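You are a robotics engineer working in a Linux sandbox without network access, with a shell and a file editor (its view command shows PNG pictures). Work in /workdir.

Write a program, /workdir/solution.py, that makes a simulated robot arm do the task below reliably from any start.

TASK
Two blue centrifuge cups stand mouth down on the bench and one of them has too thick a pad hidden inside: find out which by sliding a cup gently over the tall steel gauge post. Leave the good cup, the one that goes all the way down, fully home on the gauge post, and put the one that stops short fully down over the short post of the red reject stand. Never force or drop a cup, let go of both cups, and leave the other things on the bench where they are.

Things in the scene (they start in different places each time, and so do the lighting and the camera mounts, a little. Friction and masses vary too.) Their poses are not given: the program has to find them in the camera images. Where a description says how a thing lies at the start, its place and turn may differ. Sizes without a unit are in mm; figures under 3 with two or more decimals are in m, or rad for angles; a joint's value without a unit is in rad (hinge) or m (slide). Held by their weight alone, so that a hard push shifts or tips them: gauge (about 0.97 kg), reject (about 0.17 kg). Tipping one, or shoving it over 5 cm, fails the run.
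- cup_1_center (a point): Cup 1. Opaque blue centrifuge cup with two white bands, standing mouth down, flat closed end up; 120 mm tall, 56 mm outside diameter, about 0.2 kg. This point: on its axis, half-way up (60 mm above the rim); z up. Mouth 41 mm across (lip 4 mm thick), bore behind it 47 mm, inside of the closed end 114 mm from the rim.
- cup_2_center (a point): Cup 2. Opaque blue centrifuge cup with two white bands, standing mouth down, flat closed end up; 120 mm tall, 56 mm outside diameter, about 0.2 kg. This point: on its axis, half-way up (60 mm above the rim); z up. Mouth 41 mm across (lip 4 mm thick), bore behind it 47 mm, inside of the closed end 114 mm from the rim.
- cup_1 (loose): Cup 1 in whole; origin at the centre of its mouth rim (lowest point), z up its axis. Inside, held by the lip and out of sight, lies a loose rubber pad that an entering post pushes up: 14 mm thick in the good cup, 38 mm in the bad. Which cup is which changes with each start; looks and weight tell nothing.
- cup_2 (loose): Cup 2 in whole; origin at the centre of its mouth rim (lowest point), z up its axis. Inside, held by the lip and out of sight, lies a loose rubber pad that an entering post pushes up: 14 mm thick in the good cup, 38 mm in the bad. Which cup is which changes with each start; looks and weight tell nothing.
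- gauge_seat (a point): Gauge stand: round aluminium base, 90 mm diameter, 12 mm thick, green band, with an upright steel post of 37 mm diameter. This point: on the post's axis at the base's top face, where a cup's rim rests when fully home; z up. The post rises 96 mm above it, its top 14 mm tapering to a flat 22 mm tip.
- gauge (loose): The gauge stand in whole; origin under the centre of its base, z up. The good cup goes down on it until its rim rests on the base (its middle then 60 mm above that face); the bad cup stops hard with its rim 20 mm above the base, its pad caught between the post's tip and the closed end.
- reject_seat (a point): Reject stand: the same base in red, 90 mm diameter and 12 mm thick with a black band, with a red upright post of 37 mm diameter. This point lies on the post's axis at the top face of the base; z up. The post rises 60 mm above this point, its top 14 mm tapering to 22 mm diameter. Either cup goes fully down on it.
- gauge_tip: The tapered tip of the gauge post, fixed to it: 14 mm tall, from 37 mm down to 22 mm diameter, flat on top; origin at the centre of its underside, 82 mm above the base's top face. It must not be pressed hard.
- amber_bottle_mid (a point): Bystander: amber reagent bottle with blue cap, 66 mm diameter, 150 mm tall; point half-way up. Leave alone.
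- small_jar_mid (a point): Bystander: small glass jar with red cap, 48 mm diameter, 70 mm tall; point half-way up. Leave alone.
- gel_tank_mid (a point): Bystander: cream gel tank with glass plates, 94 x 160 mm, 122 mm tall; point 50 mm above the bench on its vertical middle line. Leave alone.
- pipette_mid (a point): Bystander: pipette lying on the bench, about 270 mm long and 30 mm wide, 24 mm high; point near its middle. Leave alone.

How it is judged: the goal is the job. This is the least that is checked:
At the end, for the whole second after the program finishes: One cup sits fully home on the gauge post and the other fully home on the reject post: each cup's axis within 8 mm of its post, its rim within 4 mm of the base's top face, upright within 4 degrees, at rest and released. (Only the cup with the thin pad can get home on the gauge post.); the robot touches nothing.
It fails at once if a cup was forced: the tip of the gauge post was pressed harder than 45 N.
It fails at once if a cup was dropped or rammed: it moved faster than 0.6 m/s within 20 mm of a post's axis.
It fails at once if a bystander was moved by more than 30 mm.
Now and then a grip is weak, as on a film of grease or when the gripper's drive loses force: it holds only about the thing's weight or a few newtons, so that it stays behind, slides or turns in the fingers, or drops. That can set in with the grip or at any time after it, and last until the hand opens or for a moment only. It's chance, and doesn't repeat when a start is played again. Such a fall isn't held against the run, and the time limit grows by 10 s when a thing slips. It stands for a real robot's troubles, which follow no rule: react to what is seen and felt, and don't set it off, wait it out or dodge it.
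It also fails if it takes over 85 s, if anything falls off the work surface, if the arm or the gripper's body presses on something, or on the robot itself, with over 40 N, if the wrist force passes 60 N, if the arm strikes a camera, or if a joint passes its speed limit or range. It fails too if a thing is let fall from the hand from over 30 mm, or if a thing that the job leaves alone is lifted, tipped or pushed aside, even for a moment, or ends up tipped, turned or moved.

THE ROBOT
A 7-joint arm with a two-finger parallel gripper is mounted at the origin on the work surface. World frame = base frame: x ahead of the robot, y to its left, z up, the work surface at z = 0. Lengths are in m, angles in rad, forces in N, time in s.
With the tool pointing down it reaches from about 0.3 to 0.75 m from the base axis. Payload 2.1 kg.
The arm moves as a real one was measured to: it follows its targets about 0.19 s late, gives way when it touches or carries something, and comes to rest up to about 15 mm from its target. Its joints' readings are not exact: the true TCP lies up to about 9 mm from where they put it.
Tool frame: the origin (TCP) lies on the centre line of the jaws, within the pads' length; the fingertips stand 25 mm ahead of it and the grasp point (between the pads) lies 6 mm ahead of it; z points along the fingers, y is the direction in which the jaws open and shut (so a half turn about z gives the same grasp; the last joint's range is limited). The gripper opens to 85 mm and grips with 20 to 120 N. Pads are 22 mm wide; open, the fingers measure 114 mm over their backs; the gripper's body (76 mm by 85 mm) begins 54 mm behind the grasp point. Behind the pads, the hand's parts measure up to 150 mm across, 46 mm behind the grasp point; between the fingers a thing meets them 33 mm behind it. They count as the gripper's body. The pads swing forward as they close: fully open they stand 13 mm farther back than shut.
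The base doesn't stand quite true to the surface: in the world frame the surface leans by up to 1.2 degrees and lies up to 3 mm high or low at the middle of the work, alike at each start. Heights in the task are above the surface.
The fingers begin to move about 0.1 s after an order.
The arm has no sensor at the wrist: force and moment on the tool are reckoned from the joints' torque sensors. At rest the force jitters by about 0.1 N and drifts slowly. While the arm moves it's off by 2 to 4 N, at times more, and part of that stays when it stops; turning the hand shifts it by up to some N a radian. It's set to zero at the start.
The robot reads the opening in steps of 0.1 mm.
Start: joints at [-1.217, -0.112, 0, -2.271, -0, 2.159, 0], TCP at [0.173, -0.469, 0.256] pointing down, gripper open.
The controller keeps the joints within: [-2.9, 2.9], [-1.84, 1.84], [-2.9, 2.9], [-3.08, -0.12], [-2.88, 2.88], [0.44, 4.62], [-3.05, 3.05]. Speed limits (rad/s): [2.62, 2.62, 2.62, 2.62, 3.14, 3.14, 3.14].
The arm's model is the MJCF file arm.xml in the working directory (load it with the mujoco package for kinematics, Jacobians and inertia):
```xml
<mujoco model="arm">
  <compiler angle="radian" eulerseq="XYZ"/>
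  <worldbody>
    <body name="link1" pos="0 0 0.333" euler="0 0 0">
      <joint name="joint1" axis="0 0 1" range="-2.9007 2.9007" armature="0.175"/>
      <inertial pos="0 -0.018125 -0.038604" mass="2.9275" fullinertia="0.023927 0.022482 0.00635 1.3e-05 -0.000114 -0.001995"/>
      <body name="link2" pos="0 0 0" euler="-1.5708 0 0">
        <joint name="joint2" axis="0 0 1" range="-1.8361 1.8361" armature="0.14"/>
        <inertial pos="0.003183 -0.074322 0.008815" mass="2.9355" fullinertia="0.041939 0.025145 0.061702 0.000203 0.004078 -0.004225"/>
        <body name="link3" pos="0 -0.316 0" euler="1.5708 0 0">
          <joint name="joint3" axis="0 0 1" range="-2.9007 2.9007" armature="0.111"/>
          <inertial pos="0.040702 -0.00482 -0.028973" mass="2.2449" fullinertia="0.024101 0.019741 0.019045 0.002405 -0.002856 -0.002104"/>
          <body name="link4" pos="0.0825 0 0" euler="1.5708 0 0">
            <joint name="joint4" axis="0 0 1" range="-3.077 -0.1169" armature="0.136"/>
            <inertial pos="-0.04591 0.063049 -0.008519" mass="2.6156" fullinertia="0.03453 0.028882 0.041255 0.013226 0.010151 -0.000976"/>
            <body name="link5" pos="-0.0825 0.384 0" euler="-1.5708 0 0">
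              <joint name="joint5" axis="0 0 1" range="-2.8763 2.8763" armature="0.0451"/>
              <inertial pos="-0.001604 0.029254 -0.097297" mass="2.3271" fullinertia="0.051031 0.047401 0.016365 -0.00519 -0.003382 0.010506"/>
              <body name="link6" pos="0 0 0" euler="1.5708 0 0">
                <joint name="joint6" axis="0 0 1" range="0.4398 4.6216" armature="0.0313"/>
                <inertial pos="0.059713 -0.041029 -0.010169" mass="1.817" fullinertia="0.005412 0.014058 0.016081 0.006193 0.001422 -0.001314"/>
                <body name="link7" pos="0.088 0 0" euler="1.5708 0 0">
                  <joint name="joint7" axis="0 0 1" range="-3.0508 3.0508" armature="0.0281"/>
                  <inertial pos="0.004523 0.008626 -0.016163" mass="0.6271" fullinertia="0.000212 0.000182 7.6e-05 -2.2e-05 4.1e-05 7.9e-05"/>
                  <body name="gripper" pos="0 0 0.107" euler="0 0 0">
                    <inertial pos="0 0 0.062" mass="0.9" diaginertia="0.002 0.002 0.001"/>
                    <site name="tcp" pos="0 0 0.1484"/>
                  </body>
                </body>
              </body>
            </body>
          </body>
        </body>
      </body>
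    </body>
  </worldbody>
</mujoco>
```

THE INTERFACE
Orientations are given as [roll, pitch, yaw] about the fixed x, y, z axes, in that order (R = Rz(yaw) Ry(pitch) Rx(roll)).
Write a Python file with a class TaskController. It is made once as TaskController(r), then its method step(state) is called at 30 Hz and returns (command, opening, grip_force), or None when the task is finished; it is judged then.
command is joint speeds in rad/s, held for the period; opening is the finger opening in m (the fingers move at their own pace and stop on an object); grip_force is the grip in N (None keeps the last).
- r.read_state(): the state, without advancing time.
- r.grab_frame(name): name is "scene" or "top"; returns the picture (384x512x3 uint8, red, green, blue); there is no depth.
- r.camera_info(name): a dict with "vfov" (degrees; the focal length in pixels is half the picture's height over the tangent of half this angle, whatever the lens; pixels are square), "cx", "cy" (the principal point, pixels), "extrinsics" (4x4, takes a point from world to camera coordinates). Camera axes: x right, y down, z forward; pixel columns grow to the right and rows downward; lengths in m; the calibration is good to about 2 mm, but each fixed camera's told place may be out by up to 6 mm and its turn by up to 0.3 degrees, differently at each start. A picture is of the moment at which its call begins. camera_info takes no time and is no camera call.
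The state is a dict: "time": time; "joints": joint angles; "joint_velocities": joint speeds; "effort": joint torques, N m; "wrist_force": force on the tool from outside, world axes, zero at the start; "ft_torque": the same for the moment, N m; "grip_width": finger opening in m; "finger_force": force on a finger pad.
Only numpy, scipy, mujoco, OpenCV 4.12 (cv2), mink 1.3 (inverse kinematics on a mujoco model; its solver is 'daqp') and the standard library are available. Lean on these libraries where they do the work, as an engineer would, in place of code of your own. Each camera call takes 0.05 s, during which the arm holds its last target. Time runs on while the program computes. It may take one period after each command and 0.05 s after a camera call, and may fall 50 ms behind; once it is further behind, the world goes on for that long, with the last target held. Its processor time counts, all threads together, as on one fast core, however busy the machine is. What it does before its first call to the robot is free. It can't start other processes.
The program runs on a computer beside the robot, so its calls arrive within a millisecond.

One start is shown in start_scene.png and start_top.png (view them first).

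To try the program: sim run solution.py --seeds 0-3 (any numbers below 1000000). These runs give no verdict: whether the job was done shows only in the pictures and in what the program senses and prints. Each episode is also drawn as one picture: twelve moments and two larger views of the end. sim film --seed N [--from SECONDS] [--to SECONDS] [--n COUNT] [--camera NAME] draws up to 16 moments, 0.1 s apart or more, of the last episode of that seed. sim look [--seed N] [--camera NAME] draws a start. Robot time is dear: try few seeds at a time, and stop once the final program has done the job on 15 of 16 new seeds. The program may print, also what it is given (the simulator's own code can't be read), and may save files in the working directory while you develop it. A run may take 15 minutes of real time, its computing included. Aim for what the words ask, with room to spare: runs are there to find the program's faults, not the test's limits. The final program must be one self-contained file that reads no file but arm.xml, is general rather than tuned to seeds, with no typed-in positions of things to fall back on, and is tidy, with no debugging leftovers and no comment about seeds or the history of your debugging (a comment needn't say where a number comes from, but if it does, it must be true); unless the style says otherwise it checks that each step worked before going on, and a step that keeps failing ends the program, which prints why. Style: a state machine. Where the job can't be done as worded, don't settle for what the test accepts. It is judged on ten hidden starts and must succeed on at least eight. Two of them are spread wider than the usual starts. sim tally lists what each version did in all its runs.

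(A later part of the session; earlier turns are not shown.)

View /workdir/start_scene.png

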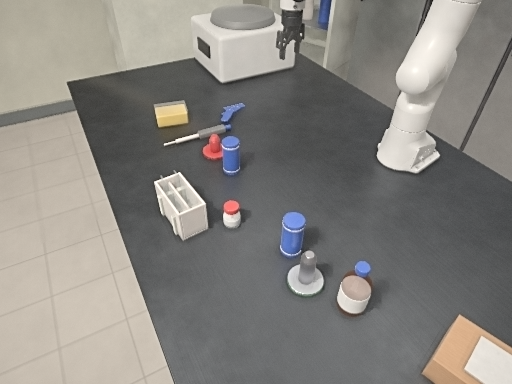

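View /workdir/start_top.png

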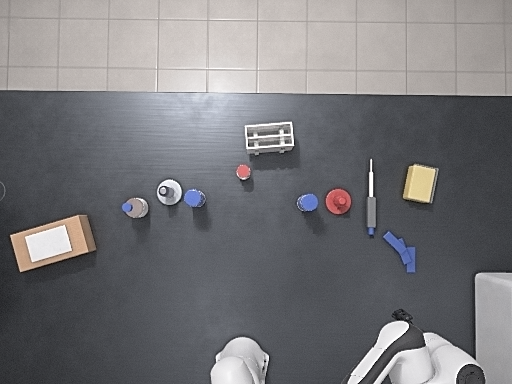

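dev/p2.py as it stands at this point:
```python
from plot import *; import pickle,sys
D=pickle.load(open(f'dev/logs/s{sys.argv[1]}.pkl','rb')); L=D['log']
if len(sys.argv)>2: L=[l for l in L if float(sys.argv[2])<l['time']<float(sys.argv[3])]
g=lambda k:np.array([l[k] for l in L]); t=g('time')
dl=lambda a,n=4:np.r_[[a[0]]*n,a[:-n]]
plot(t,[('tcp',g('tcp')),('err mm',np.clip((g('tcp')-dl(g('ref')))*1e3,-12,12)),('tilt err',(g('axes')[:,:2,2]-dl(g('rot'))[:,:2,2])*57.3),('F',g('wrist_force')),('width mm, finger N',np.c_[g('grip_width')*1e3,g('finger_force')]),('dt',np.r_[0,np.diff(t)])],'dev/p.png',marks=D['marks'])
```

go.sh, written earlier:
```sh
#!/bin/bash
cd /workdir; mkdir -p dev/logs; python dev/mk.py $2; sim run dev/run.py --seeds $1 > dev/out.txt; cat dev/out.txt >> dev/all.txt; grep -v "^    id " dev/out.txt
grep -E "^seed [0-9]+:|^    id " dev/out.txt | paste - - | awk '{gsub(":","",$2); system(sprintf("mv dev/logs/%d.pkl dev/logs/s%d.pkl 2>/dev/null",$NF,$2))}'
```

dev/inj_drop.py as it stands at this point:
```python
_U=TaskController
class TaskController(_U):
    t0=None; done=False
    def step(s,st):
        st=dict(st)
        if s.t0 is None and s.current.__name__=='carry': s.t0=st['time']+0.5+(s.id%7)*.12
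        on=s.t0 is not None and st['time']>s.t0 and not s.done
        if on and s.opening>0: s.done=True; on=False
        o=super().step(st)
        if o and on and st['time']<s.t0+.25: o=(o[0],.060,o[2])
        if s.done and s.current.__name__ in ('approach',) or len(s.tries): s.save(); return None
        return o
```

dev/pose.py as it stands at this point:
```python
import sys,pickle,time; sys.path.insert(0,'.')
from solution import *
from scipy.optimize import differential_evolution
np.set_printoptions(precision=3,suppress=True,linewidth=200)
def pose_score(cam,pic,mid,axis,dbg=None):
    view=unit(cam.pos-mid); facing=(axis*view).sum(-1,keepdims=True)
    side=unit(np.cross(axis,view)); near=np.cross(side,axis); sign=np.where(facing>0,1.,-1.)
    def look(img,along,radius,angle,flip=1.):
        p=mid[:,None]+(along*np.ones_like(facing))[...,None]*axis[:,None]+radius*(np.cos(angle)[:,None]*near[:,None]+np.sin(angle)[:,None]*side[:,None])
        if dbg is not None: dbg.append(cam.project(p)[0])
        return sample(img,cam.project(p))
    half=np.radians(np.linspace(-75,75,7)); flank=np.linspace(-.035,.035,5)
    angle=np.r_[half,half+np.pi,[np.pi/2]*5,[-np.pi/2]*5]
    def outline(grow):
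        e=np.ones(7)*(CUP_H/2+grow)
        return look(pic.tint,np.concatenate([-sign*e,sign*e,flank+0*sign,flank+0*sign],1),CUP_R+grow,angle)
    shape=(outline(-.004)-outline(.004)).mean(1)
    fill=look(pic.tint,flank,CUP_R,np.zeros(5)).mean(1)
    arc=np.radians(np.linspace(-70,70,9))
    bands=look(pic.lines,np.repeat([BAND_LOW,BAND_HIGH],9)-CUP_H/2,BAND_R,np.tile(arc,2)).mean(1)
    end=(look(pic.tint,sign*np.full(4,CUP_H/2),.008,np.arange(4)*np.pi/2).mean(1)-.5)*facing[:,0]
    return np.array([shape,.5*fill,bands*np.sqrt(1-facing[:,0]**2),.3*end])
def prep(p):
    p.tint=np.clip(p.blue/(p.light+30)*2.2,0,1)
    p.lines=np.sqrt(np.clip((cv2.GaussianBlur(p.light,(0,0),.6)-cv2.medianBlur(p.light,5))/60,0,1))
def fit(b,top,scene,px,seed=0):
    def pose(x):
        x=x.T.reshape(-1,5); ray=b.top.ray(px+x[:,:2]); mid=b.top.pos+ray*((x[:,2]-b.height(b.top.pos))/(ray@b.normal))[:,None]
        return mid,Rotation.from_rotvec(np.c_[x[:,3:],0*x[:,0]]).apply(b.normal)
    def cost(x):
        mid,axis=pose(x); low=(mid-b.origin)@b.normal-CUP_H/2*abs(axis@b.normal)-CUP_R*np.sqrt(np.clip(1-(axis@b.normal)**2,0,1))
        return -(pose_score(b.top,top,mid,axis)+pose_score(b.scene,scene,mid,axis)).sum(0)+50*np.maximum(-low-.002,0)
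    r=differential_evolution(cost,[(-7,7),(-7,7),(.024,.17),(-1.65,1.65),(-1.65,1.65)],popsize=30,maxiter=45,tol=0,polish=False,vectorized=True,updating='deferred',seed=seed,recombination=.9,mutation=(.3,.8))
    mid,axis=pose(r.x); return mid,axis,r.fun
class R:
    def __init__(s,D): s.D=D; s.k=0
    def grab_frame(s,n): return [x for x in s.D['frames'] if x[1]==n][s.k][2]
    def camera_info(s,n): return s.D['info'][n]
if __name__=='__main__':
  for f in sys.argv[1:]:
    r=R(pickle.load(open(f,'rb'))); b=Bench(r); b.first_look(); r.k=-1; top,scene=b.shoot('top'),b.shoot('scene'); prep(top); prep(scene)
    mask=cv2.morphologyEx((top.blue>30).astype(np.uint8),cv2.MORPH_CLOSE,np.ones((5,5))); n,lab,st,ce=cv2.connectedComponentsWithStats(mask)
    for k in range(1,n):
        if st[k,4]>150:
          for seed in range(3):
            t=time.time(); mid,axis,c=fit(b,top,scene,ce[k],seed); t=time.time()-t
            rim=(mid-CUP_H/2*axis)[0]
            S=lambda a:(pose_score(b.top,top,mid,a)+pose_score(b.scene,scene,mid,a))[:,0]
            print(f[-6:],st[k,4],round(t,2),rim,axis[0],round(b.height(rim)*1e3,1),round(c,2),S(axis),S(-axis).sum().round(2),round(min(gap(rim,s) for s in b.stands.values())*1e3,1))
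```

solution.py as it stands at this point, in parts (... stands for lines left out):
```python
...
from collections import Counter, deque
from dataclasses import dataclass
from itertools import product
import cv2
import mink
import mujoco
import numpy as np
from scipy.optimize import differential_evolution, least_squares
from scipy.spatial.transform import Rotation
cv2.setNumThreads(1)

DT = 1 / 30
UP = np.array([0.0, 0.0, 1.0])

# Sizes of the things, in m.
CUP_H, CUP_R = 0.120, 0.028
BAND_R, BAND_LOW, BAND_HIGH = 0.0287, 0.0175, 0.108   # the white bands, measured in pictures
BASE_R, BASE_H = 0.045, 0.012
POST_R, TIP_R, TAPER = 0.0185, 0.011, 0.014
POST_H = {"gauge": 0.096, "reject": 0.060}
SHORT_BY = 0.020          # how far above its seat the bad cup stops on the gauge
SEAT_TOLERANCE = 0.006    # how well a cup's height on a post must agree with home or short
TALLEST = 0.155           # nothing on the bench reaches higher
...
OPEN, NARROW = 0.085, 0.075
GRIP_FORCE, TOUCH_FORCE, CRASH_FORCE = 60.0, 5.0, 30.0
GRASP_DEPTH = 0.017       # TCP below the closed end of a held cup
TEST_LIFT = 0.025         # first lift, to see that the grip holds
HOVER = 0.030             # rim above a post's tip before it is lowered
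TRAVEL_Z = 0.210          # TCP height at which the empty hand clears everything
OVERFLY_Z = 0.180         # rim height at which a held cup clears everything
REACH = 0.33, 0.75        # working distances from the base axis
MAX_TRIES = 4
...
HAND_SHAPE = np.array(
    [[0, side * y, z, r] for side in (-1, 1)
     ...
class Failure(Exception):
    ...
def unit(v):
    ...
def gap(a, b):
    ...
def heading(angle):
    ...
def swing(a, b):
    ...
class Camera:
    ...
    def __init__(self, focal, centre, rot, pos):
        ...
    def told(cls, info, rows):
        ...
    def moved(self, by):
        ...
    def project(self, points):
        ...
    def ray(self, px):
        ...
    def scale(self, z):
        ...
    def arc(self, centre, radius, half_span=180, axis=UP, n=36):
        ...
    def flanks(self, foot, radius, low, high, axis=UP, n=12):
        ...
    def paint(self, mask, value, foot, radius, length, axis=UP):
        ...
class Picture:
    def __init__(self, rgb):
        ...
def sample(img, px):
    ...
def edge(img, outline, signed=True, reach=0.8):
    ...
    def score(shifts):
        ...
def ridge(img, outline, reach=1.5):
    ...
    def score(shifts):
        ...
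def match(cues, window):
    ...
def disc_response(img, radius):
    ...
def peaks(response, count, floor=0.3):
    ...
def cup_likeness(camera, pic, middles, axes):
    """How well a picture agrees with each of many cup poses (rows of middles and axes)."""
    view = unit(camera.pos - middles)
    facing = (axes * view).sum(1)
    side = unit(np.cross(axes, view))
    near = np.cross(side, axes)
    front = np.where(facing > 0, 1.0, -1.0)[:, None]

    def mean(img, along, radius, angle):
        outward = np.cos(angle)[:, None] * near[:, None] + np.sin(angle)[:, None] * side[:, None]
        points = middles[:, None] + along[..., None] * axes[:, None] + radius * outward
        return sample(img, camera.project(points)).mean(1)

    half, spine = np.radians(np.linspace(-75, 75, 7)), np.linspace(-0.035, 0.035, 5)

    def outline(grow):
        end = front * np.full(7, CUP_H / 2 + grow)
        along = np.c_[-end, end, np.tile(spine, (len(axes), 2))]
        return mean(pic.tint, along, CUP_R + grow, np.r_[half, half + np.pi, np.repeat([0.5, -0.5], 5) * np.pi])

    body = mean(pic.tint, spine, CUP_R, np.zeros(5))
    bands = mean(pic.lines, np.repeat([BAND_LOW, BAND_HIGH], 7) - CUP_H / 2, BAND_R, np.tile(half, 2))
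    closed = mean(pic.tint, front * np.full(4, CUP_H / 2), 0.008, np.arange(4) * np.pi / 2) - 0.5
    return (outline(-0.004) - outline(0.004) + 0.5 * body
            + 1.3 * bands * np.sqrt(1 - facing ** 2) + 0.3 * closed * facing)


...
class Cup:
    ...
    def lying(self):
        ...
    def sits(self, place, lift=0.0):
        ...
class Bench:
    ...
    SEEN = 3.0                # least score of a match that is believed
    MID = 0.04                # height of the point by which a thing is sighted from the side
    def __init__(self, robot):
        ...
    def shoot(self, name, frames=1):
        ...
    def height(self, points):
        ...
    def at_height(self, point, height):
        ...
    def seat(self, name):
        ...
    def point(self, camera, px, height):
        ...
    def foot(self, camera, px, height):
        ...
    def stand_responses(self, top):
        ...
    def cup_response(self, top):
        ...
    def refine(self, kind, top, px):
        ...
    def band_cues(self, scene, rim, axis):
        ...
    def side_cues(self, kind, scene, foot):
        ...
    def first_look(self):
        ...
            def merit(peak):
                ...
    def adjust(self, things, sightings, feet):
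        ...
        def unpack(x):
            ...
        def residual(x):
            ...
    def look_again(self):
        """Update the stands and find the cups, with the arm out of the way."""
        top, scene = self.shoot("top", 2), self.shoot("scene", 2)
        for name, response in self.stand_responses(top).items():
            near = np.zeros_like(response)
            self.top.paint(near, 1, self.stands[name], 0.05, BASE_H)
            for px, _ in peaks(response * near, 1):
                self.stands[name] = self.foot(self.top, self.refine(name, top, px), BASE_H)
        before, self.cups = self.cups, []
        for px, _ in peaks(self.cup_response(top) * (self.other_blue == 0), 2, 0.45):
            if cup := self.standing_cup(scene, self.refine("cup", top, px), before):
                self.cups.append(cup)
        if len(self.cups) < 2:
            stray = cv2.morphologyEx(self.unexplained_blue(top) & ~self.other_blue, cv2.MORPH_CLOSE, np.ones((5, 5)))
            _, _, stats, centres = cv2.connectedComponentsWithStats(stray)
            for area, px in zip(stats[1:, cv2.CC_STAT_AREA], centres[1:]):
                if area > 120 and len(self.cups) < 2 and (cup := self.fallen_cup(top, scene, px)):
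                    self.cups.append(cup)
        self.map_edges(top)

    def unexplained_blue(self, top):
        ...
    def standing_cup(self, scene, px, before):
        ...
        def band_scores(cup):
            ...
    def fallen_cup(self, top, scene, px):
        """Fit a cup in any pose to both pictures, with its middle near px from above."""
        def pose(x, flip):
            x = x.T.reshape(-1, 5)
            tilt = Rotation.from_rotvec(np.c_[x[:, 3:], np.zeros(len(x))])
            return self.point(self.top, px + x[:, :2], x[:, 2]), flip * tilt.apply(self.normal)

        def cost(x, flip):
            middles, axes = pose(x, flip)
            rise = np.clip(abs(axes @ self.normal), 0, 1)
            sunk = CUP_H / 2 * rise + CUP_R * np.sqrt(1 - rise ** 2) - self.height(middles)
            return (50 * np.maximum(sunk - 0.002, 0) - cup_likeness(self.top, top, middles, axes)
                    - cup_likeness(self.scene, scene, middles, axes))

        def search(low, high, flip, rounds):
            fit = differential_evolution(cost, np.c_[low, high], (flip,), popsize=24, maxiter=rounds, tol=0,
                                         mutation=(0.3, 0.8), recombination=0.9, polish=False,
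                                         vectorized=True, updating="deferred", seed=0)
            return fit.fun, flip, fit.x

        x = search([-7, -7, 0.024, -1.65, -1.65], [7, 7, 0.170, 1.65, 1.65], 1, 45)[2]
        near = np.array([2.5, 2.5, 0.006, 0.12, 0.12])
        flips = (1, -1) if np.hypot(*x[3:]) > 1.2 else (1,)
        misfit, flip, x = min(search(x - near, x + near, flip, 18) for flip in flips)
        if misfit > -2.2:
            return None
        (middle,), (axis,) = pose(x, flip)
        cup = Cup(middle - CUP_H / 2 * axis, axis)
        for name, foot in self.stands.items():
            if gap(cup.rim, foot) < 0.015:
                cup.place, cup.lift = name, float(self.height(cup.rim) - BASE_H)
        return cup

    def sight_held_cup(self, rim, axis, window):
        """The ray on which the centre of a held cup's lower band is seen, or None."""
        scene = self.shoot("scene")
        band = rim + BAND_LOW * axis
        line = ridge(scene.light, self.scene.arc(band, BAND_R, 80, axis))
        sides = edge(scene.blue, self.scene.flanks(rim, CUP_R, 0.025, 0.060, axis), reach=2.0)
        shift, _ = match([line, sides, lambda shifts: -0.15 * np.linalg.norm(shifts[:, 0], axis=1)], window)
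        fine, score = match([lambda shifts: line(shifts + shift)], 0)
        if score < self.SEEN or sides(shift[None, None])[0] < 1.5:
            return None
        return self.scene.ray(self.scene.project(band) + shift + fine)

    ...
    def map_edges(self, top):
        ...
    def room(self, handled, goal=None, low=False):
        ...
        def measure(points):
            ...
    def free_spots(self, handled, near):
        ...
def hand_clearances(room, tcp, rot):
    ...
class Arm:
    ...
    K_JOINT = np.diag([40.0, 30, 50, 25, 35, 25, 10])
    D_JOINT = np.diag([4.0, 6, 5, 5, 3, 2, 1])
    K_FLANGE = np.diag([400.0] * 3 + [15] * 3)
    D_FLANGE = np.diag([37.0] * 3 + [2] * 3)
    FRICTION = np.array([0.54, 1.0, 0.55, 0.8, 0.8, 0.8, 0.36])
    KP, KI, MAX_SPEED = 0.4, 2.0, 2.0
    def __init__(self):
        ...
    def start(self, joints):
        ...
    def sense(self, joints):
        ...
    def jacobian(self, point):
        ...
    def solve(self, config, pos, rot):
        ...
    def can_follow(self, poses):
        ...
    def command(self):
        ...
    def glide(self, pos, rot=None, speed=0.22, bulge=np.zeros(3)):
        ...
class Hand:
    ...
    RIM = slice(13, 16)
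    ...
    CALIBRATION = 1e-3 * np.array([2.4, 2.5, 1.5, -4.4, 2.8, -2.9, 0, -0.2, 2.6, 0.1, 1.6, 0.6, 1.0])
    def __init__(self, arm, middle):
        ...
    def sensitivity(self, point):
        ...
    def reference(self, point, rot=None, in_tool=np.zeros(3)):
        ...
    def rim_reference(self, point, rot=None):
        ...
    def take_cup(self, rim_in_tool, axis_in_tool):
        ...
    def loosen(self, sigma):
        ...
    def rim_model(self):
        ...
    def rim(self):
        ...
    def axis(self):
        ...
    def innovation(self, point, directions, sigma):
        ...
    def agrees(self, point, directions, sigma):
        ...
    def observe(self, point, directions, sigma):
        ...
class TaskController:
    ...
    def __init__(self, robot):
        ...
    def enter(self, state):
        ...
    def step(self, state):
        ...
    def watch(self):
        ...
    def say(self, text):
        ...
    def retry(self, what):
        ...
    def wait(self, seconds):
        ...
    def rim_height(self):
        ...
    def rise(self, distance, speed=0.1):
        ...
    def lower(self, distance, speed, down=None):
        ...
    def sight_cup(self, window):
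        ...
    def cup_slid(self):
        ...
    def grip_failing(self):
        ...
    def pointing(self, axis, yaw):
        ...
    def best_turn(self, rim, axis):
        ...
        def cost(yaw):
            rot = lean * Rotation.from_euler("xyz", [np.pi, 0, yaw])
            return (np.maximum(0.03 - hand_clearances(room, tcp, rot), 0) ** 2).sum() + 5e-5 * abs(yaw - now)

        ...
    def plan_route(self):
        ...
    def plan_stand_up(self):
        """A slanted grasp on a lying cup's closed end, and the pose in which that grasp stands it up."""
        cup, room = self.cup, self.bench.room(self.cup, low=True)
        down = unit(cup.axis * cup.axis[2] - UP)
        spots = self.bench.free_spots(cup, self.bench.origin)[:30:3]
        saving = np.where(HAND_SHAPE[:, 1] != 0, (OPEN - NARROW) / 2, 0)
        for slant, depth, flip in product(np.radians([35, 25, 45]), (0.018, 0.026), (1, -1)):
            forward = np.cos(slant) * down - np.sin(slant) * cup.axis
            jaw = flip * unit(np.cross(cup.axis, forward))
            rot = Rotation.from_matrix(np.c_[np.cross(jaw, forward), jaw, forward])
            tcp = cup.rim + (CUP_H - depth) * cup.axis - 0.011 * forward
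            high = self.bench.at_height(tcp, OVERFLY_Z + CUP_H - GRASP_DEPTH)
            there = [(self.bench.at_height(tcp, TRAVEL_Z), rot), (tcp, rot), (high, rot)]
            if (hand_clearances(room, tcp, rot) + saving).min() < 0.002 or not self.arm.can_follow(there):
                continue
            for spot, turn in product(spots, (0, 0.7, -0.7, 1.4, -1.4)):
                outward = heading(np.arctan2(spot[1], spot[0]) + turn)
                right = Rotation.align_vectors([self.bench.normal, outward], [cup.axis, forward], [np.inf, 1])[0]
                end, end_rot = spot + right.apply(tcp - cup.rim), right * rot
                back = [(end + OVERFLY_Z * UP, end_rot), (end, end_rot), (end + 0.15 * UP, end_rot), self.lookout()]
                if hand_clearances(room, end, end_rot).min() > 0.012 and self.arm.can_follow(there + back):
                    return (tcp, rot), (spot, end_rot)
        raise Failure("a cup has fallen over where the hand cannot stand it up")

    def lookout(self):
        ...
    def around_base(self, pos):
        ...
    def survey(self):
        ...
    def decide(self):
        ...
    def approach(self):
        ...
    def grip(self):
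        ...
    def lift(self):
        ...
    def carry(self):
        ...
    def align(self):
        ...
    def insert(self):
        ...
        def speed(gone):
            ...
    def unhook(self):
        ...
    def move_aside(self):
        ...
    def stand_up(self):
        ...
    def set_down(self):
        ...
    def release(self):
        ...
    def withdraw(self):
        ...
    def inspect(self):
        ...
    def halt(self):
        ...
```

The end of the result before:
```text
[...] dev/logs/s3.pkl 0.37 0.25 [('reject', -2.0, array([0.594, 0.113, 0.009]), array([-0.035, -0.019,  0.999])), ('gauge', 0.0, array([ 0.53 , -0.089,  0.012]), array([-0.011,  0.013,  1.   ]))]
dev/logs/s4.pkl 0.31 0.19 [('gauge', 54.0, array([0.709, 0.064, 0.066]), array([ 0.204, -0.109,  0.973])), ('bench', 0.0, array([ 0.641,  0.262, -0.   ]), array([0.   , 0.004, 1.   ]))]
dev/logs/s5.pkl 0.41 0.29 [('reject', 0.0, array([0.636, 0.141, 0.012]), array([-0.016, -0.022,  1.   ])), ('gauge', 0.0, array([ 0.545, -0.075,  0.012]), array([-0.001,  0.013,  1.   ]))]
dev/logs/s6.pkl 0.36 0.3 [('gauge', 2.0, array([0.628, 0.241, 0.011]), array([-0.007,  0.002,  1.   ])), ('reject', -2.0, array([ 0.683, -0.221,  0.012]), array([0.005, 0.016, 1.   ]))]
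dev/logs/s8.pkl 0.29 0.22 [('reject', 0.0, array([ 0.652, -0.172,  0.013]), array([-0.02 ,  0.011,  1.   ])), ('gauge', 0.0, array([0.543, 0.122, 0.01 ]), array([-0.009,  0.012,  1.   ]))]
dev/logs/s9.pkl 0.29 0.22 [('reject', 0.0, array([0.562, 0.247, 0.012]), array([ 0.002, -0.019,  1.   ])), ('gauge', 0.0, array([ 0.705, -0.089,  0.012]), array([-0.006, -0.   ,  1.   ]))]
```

```bash
cd /workdir; cat > dev/mkinj.py <<'E'
import sys,re
t=open('/workdir/dev/cap.log').read(); ids=dict(zip(map(int,re.findall(r'^seed (\d+):',t,re.M)),map(int,re.findall(r'id (\d+)',t))))
modes={ids[int(a.split(':')[0])]:a.split(':')[1:] for a in sys.argv[1:]}
open('/workdir/dev/inj.py','w').write('MODES=%r\n'%modes+'''
_U=TaskController
class TaskController(_U):
    t0=None; done=False; n=0
    def enter(s,st):
        super().enter(st); m=MODES[s.id]
        if st.__name__==m[1]:
            s.n+=1
            if s.n==int(m[2]):
                s.t0=s.state['time']+float(m[3])
                if m[0]=='aim': s.aim=np.array([-float(m[4]),0,0])
    def step(s,st):
        m=MODES[s.id]; o=super().step(st)
        on=s.t0 is not None and st['time']>s.t0 and not s.done
        if on and s.opening>0: s.done=True; on=False
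        if o and on and m[0]=='open' and st['time']<s.t0+float(m[4]): o=(o[0],float(m[5]),o[2])
        return o
''')
E
python dev/mkinj.py 0:open:carry:1:0.9:0.25:0.06 4:open:carry:1:1.1:0.25:0.06 3:open:lift:2:0:2.0:0.06 5:aim:align:1:0:0.007; dev/go.sh 0,3,4,5 dev/inj.py
```

```text
seed 0: ran (81.15 s, 0.73 s of it while the program computed)
  peaks (forces smoothed over 0.04 s; joint_speed as a share of its limit): {'wrist_N': 11.07, 'joint_speed': 0.51}
  printed:
      8.4 s  the cup slipped out of the fingers
     25.3 s  the cup stopped 1 mm above the gauge seat
     34.8 s  standing a fallen cup up
     56.7 s  the cup stopped 61 mm above the reject seat
     56.7 s  the cup caught on the reject post
     59.2 s  the cup stopped 60 mm above the reject seat
     59.2 s  the cup caught on the reject post
     61.6 s  the cup stopped 60 mm above the reject seat
     61.6 s  the cup caught on the reject post
     79.6 s  the cup stopped 59 mm above the reject seat
     79.6 s  giving up: the cup caught on the reject post, 4 times
seed 3: ran (48.55 s, 0.08 s of it while the program computed)
  peaks (forces smoothed over 0.04 s; joint_speed as a share of its limit): {'wrist_N': 11.38, 'joint_speed': 0.45}
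  printed:
     12.1 s  the cup stopped 20 mm above the gauge seat
     12.7 s  the cup slides in the fingers
     14.3 s  the cup stopped -16 mm above the gauge seat
     29.4 s  the cup stopped 1 mm above the reject seat
     44.5 s  the cup stopped -0 mm above the gauge seat
     47.2 s  done: the good cup is home on the gauge, the bad one on the reject stand
seed 4: ran (31.93 s, 0.07 s of it while the program computed)
  peaks (forces smoothed over 0.04 s; joint_speed as a share of its limit): {'wrist_N': 9.78, 'joint_speed': 0.48}
  printed:
      9.9 s  the cup slipped out of the fingers
     27.5 s  the cup stopped 1 mm above the reject seat
     30.6 s  done: the good cup is home on the gauge, the bad one on the reject stand
seed 5: ran (40.89 s, 0.07 s of it while the program computed)
  peaks (forces smoothed over 0.04 s; joint_speed as a share of its limit): {'wrist_N': 9.4, 'joint_speed': 0.44}
  printed:
     13.2 s  the cup stopped 20 mm above the gauge seat
     21.6 s  the cup stopped -1 mm above the reject seat
     36.8 s  the cup stopped 1 mm above the gauge seat
     39.6 s  done: the good cup is home on the gauge, the bad one on the reject stand
seed 0 drawn, picture: /workdir/pics/film_37_0.png
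seed 3 drawn, picture: /workdir/pics/film_37_3.png
seed 4 drawn, picture: /workdir/pics/film_37_4.png
seed 5 drawn, picture: /workdir/pics/film_37_5.png
4 run
```

```bash
cd /workdir; sim film --seed 0 --from 30 --to 58 --n 16; cp dev/logs/s0.pkl dev/drops/b0.pkl; python dev/p2.py 0 28 62
```

View /workdir/pics/film_37_0.png

```text
picture: /workdir/pics/part_0_0.png
```

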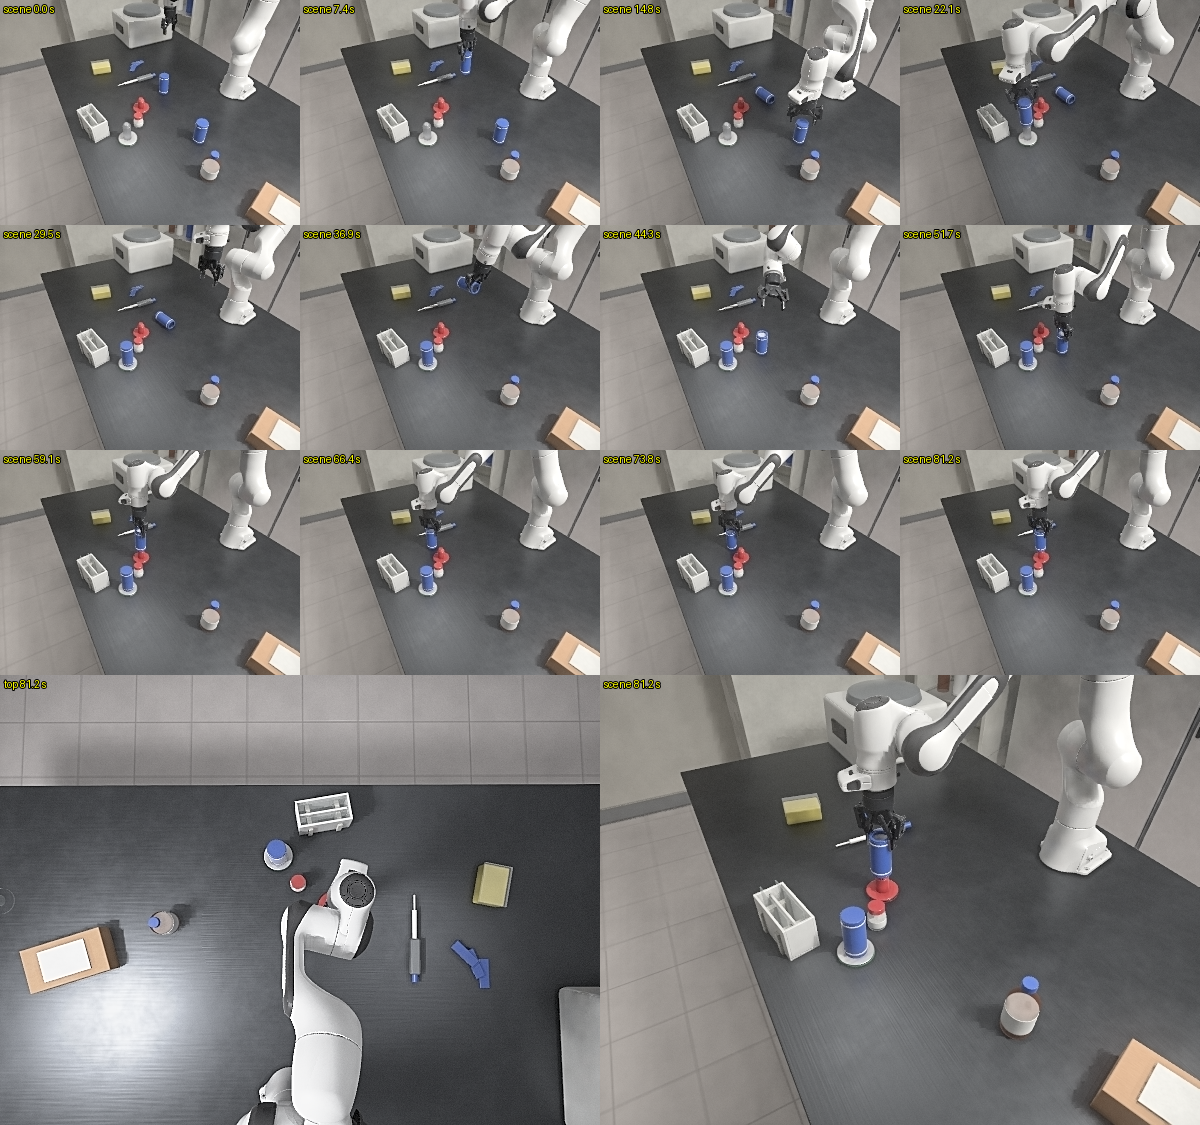

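```bash
cd /workdir; cat > dev/t4.py <<'E'
import sys,pickle,time,glob; sys.path.insert(0,'.')
from solution import *
np.set_printoptions(precision=3,suppress=True,linewidth=200)
class R:
    def __init__(s,D): s.D=D; s.t=0
    def grab_frame(s,n): return [x for x in s.D['frames'] if x[1]==n and x[0]>=s.t][0][2]
    def camera_info(s,n): return s.D['info'][n]
o=[]
for f in sys.argv[1:]:
    D=pickle.load(open(f,'rb')); r=R(D); b=Bench(r); b.first_look()
    for t in [x[0] for x in D['frames'] if x[1]=='top'][2::2]:
        r.t=t; old=b.cups; b.look_again(); print(f,round(t,1),[(k.place,k.square,k.rim,k.axis) for k in b.cups])
        for k in b.cups:
            if k.lying or (k.place=='bench' and min(gap(k.rim,c.rim) for c in old)>.01):
                row=[]
                for n,cam in (('top',b.top),('scene',b.scene)):
                    x,y=cam.project(k.rim+.06*k.axis).astype(int); im=cv2.resize(r.grab_frame(n)[y-30:y+30,x-30:x+30,::-1],None,fx=6,fy=6,interpolation=cv2.INTER_CUBIC)
                    p=((cam.project(k.rim)-[x-30,y-30]+.5)*6).astype(int); cv2.circle(im,tuple(p),3,(0,0,255),-1); row.append(im)
                o.append(np.vstack(row))
while len(o)%5: o.append(o[0]*0)
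cv2.imwrite('dev/z.png',np.vstack([np.hstack(o[i:i+5]) for i in range(0,len(o),5)]))
E
python dev/t4.py dev/drops/{a0,a2,b0}.pkl
```

View /workdir/dev/z.png

```text
dev/drops/a0.pkl 9.6 [('bench', True, array([ 0.422,  0.206, -0.   ]), array([-0.004,  0.002,  1.   ])), ('bench', False, array([0.267, 0.052, 0.031]), array([ 0.999,  0.01 , -0.031]))]
dev/drops/a2.pkl 10.9 [('bench', True, array([ 0.653,  0.209, -0.001]), array([-0.003,  0.001,  1.   ])), ('bench', False, array([0.677, 0.016, 0.03 ]), array([ 0.435,  0.9  , -0.017]))]
dev/drops/b0.pkl 11.4 [('bench', True, array([ 0.422,  0.206, -0.   ]), array([-0.004,  0.002,  1.   ])), ('bench', False, array([ 0.406, -0.203,  0.033]), array([-0.163,  0.986, -0.039]))]
dev/drops/b0.pkl 28.6 [('gauge', False, array([0.717, 0.039, 0.015]), array([-0.002, -0.001,  1.   ])), ('bench', False, array([ 0.406, -0.203,  0.033]), array([-0.165,  0.985, -0.04 ]))]
dev/drops/b0.pkl 46.7 [('gauge', False, array([0.717, 0.039, 0.015]), array([-0.007, -0.001,  1.   ])), ('bench', True, array([0.532, 0.044, 0.   ]), array([-0.004,  0.002,  1.   ]))]
dev/drops/b0.pkl 69.7 [('gauge', False, array([0.717, 0.039, 0.015]), array([-0.008, -0.001,  1.   ])), ('bench', False, array([ 0.562, -0.245, -0.   ]), array([-0.01 , -0.026,  1.   ]))]
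```

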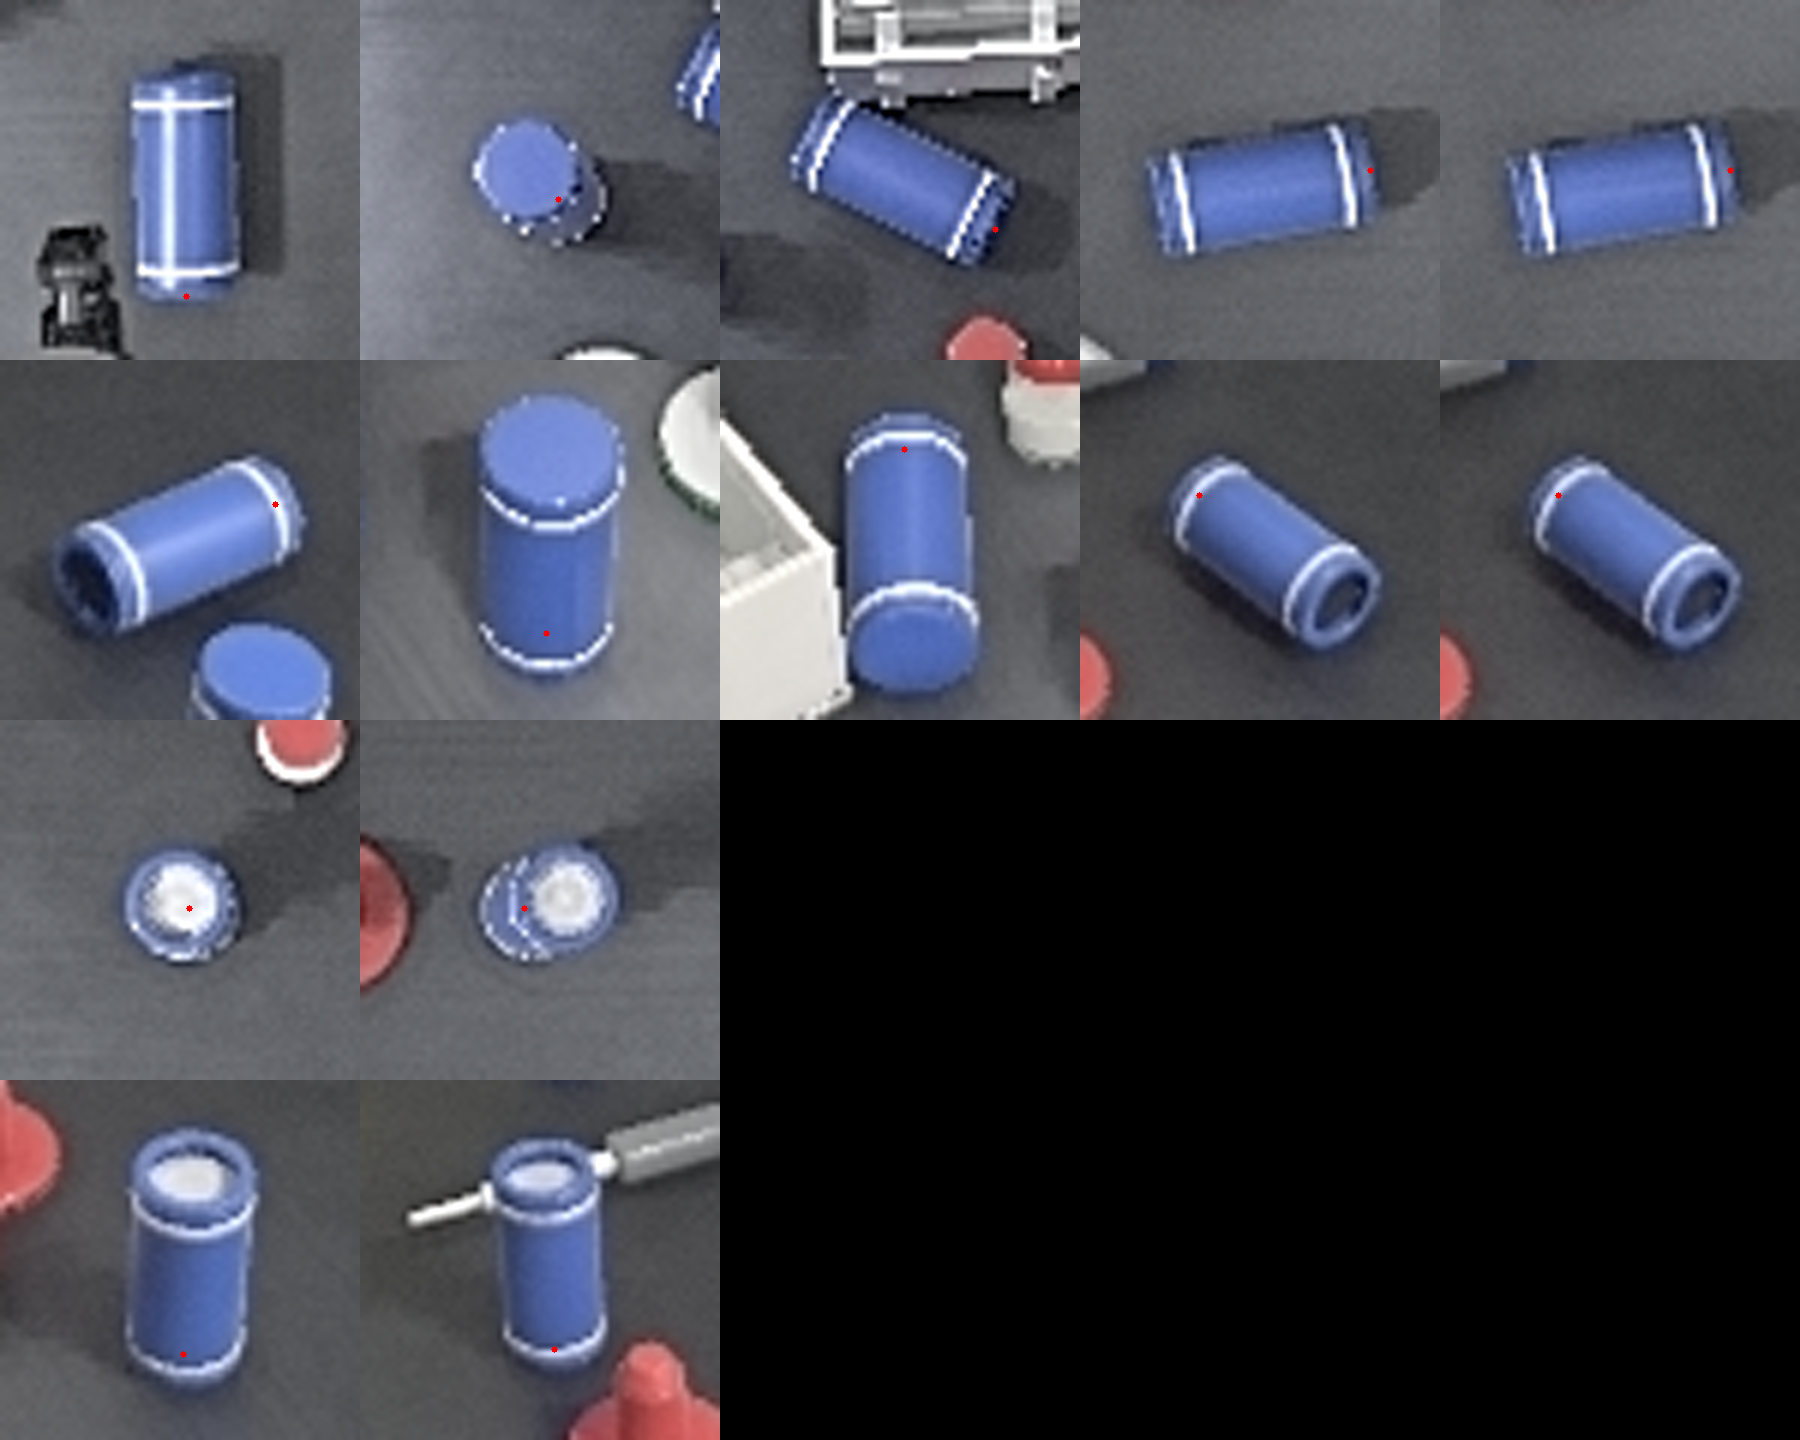

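```bash
cd /workdir; cat > dev/t5.py <<'E'
import sys,pickle; sys.path.insert(0,'.')
import solution as S; from solution import *
np.set_printoptions(precision=2,suppress=True,linewidth=200)
class R:
    def __init__(s,d): s.d=d
    def grab_frame(s,n): return s.d[n]
    def camera_info(s,n): return s.d[n+'_info']
ls=S.least_squares; C=[]
def f(*a,**k):
    r=ls(*a,**k); C.append(r.cost); return r
S.least_squares=f
for lo,hi,r in ((.0175,.108,.0287),(.016,.1065,.0287),(.015,.105,.0287),(.016,.106,.028),(.015,.105,.028),(.015,.105,.0275),(.014,.106,.028)):
    S.BAND_LOW,S.BAND_HIGH,S.BAND_R=lo,hi,r; C.clear(); sc=[]
    for i in range(16):
        b=Bench(R(pickle.load(open(f'data/s{i}.pkl','rb')))); b.first_look(); p=b.shoot('scene'); sc+=[match(b.band_cues(p,c.rim,c.axis),1)[1] for c in b.cups]
    print(lo,hi,r,round(sum(C),1),round(np.mean(sc),2))
S.BAND_LOW,S.BAND_HIGH,S.BAND_R=.015,.105,.0283
class R2:
    def __init__(s,D): s.D=D; s.t=0
    def grab_frame(s,n): return [x for x in s.D['frames'] if x[1]==n and x[0]>=s.t][0][2]
    def camera_info(s,n): return s.D['info'][n]
for fn in ('a0','a2','b0'):
    D=pickle.load(open(f'dev/drops/{fn}.pkl','rb')); r=R2(D); b=Bench(r); b.first_look(); r.t=[x[0] for x in D['frames'] if x[1]=='top'][2]; b.look_again(); k=b.cups[1]; mid=k.rim+.06*k.axis; print(fn,k.rim,k.axis)
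    for n,cam in (('scene',b.scene),('top',b.top)):
        p=b.shoot(n); fc=k.axis@unit(cam.pos-mid); e=mid+np.sign(fc)*.06*k.axis
        print('  ',n,round(fc,2),[np.array([sample(im,cam.arc(e,rr,axis=k.axis)[0][None]).mean() for rr in (.005,.012,.017,.024)]+[sample(im,cam.arc(mid,.028,60,axis=k.axis)[0][None]).mean()]) for im in (p.light,p.blue)])
E
python dev/t5.py
```

```text
0.0175 0.108 0.0287 37.8 8.35
0.016 0.1065 0.0287 38.7 8.3
0.015 0.105 0.0287 48.0 8.1
0.016 0.106 0.028 37.9 8.44
0.015 0.105 0.028 42.1 8.36
0.015 0.105 0.0275 38.8 8.46
0.014 0.106 0.028 40.5 8.53
a0 [0.27 0.05 0.03] [ 1.    0.01 -0.03]
   scene 0.52 [array([ 28.15,  33.5 ,  38.63,  60.11, 139.7 ], dtype=float32), array([19.23, 25.09, 30.85, 34.7 , 85.01], dtype=float32)]
   top 0.08 [array([ 88.43,  87.04,  87.7 ,  85.27, 130.57], dtype=float32), array([48.07, 46.66, 44.97, 39.93, 65.9 ], dtype=float32)]
a2 [0.68 0.02 0.03] [ 0.44  0.9  -0.03]
   scene 0.64 [array([104.99, 103.28, 102.37,  92.23, 117.46], dtype=float32), array([87.5 , 85.79, 80.84, 63.45, 80.19], dtype=float32)]
   top -0.14 [array([ 56.12,  51.87,  60.6 ,  68.62, 112.72], dtype=float32), array([43.39, 42.42, 40.91, 36.61, 77.01], dtype=float32)]
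b0 [ 0.41 -0.2   0.03] [-0.16  0.99 -0.05]
   scene 0.54 [array([ 58.66,  59.13,  62.31, 109.97, 105.84], dtype=float32), array([24.8 , 32.76, 40.55, 44.77, 68.09], dtype=float32)]
   top 0.04 [array([127.75, 111.76, 119.37, 122.35, 112.06], dtype=float32), array([50.97, 51.43, 49.68, 44.4 , 78.32], dtype=float32)]
```

```bash
cd /workdir; python - <<'E'
s=open('solution.py').read()
def rep(a,b):
    global s
    assert s.count(a)==1,(s.count(a),a); s=s.replace(a,b)
rep("BAND_R, BAND_LOW, BAND_HIGH = 0.0287, 0.0175, 0.108   # the white bands, measured in pictures","BAND_LOW, BAND_HIGH = 0.014, 0.106    # heights of the white bands, measured in pictures")
s=s.replace("BAND_R","CUP_R")
rep('''    closed = mean(pic.tint, front * np.full(4, CUP_H / 2), 0.008, np.arange(4) * np.pi / 2) - 0.5
    return (outline(-0.004) - outline(0.004) + 0.5 * body
            + 1.3 * bands * np.sqrt(1 - facing ** 2) + 0.3 * closed * facing)
''','''    return outline(-0.004) - outline(0.004) + 0.5 * body + 1.3 * bands * np.sqrt(1 - facing ** 2)
''')
rep("each of many cup poses (rows of middles and axes).","each of many cup poses (rows of middles and axes), either way round.")
a=s.index("        def pose(x, flip):"); b=s.index("        cup = Cup(middle - CUP_H / 2 * axis, axis)")
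s=s[:a]+'''        def pose(x):
            x = x.T.reshape(-1, 5)
            tilt = Rotation.from_rotvec(np.c_[x[:, 3:], np.zeros(len(x))])
            return self.point(self.top, px + x[:, :2], x[:, 2]), tilt.apply(self.normal)

        def cost(x):
            middles, axes = pose(x)
            rise = np.clip(abs(axes @ self.normal), 0, 1)
            sunk = CUP_H / 2 * rise + CUP_R * np.sqrt(1 - rise ** 2) - self.height(middles)
            return (50 * np.maximum(sunk - 0.002, 0) - cup_likeness(self.top, top, middles, axes)
                    - cup_likeness(self.scene, scene, middles, axes))

        fit = differential_evolution(cost, [(-7, 7), (-7, 7), (0.024, 0.170), (-1.65, 1.65), (-1.65, 1.65)],
                                     popsize=30, maxiter=65, tol=0, mutation=(0.3, 0.8), recombination=0.9,
                                     polish=False, vectorized=True, updating="deferred", seed=0)
        if fit.fun > -1.8:
            return None
        (middle,), (axis,) = pose(fit.x)
'''+s[b:]
rep('''    def sight_held_cup(''','''    def wrong_way_round(self, cup, top, scene):
        """Whether a cup's mouth is at its other end: a closed end is bluest at its centre, a mouth at its lip."""
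        middle, vote = cup.rim + CUP_H / 2 * cup.axis, 0.0
        for camera, pic in ((self.top, top), (self.scene, scene)):
            facing = cup.axis @ unit(camera.pos - middle)
            end = middle + np.sign(facing) * CUP_H / 2 * cup.axis
            centre, lip = (sample(pic.blue, camera.arc(end, radius, axis=cup.axis)[0][None]).mean()
                           for radius in (0.006, 0.024))
            vote += facing * abs(facing) * (centre - 1.1 * lip)
        return vote < 0

    def sight_held_cup(''')
rep('''                    self.cups.append(cup)
        self.map_edges(top)
''','''                    self.cups.append(cup)
        self.cups = [Cup(cup.rim + CUP_H * cup.axis, -cup.axis)
                     if cup.place == "bench" and self.wrong_way_round(cup, top, scene) else cup for cup in self.cups]
        self.map_edges(top)
''')
rep('''        down = unit(cup.axis * cup.axis[2] - UP)
''','''        if cup.axis[2] < -0.5:
            raise Failure("a cup stands mouth up")
        down = unit(cup.axis * cup.axis[2] - UP)
''')
rep('''        rot = lean * Rotation''','''        rot = lean * Rotation''') if False else None
open('solution.py','w').write(s)
s=open('dev/mkinj.py').read()
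s=s.replace("s.aim=np.array([-float(m[4]),0,0])","d=float(m[4]); s.hand.x[7]+=d; s.arm.pos=s.arm.pos-[d,0,0]")
open('dev/mkinj.py','w').write(s)
E
python dev/t4.py dev/drops/{a0,a2,a4,a7,b0}.pkl
python dev/mkinj.py 0:open:carry:1:0.9:0.25:0.06 1:aim:insert:1:0:0.013 6:open:carry:1:0.2:0.07:0.0575 7:open:lift:1:1.3:0.25:0.06; dev/go.sh 0,1,6,7 dev/inj.py
```

```text
dev/drops/a0.pkl 9.6 [('bench', True, array([ 0.422,  0.206, -0.   ]), array([-0.001,  0.003,  1.   ])), ('bench', False, array([0.39 , 0.054, 0.027]), array([-1.   , -0.015,  0.013]))]
dev/drops/a2.pkl 10.9 [('bench', True, array([ 0.652,  0.209, -0.001]), array([-0.   ,  0.002,  1.   ])), ('bench', False, array([0.678, 0.017, 0.03 ]), array([ 0.435,  0.9  , -0.021]))]
dev/drops/a4.pkl 11.5 [('gauge', False, array([0.709, 0.064, 0.068]), array([ 0.202, -0.118,  0.972])), ('bench', True, array([ 0.64 ,  0.261, -0.   ]), array([0.004, 0.004, 1.   ]))]
dev/drops/a7.pkl 10.9 [('bench', True, array([ 0.546,  0.072, -0.001]), array([0.001, 0.008, 1.   ])), ('gauge', False, array([ 0.634, -0.209,  0.036]), array([-0.009, -0.104,  0.995]))]
dev/drops/b0.pkl 11.4 [('bench', True, array([ 0.422,  0.206, -0.   ]), array([-0.001,  0.003,  1.   ])), ('bench', False, array([ 0.387, -0.082,  0.027]), array([ 0.153, -0.987,  0.037]))]
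dev/drops/b0.pkl 28.6 [('gauge', False, array([0.717, 0.04 , 0.017]), array([-0.008, -0.002,  1.   ])), ('bench', False, array([ 0.387, -0.082,  0.027]), array([ 0.154, -0.987,  0.036]))]
dev/drops/b0.pkl 46.7 [('gauge', False, array([0.718, 0.04 , 0.017]), array([-0.011, -0.002,  1.   ])), ('bench', False, array([0.531, 0.044, 0.12 ]), array([ 0.001, -0.003, -1.   ]))]
dev/drops/b0.pkl 69.7 [('gauge', False, array([0.717, 0.04 , 0.017]), array([-0.011, -0.002,  1.   ])), ('bench', False, array([ 0.551, -0.256,  0.126]), array([ 0.2  ,  0.449, -0.871]))]
seed 0: ran (43.93 s, 0.06 s of it while the program computed)
  peaks (forces smoothed over 0.04 s; joint_speed as a share of its limit): {'wrist_N': 11.5, 'joint_speed': 0.44}
  printed:
      8.4 s  the cup slipped out of the fingers
     25.2 s  the cup stopped 2 mm above the gauge seat
     39.8 s  the cup stopped 1 mm above the reject seat
     42.6 s  done: the good cup is home on the gauge, the bad one on the reject stand
seed 1: ran (54.75 s, 0.07 s of it while the program computed)
  peaks (forces smoothed over 0.04 s; joint_speed as a share of its limit): {'wrist_N': 8.6, 'joint_speed': 0.37}
  printed:
     10.9 s  the cup stopped 96 mm above the gauge seat
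     10.9 s  the cup caught on the gauge post
     15.9 s  the cup stopped 21 mm above the gauge seat
     24.7 s  the cup stopped -1 mm above the reject seat
     32.7 s  the fingers did not close on a cup
     43.6 s  the cup has moved in the fingers
     46.5 s  the cup stopped 87 mm above the gauge seat
     46.5 s  the cup caught on the gauge post
     49.9 s  the cup stopped 87 mm above the gauge seat
     49.9 s  the cup caught on the gauge post
     53.2 s  the cup stopped 87 mm above the gauge seat
     53.2 s  giving up: the cup caught on the gauge post, 4 times
seed 6: ran (34.98 s, 0.12 s of it while the program computed)
  peaks (forces smoothed over 0.04 s; joint_speed as a share of its limit): {'wrist_N': 8.57, 'joint_speed': 0.44}
  printed:
     10.3 s  the cup has moved in the fingers
     15.2 s  the cup stopped 5 mm above the gauge seat
     30.2 s  the cup stopped 0 mm above the reject seat
     33.7 s  done: the good cup is home on the gauge, the bad one on the reject stand
seed 7: ran (30.27 s, 0.42 s of it while the program computed)
  peaks (forces smoothed over 0.04 s; joint_speed as a share of its limit): {'wrist_N': 8.89, 'joint_speed': 0.46}
  printed:
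      7.7 s  the cup slipped out of the fingers
     25.3 s  the cup stopped 1 mm above the gauge seat
     28.8 s  giving up: a cup has fallen over where the hand cannot stand it up
seed 0 drawn, picture: /workdir/pics/film_41_0.png
seed 1 drawn, picture: /workdir/pics/film_41_1.png
seed 6 drawn, picture: /workdir/pics/film_41_6.png
seed 7 drawn, picture: /workdir/pics/film_41_7.png
4 run
```

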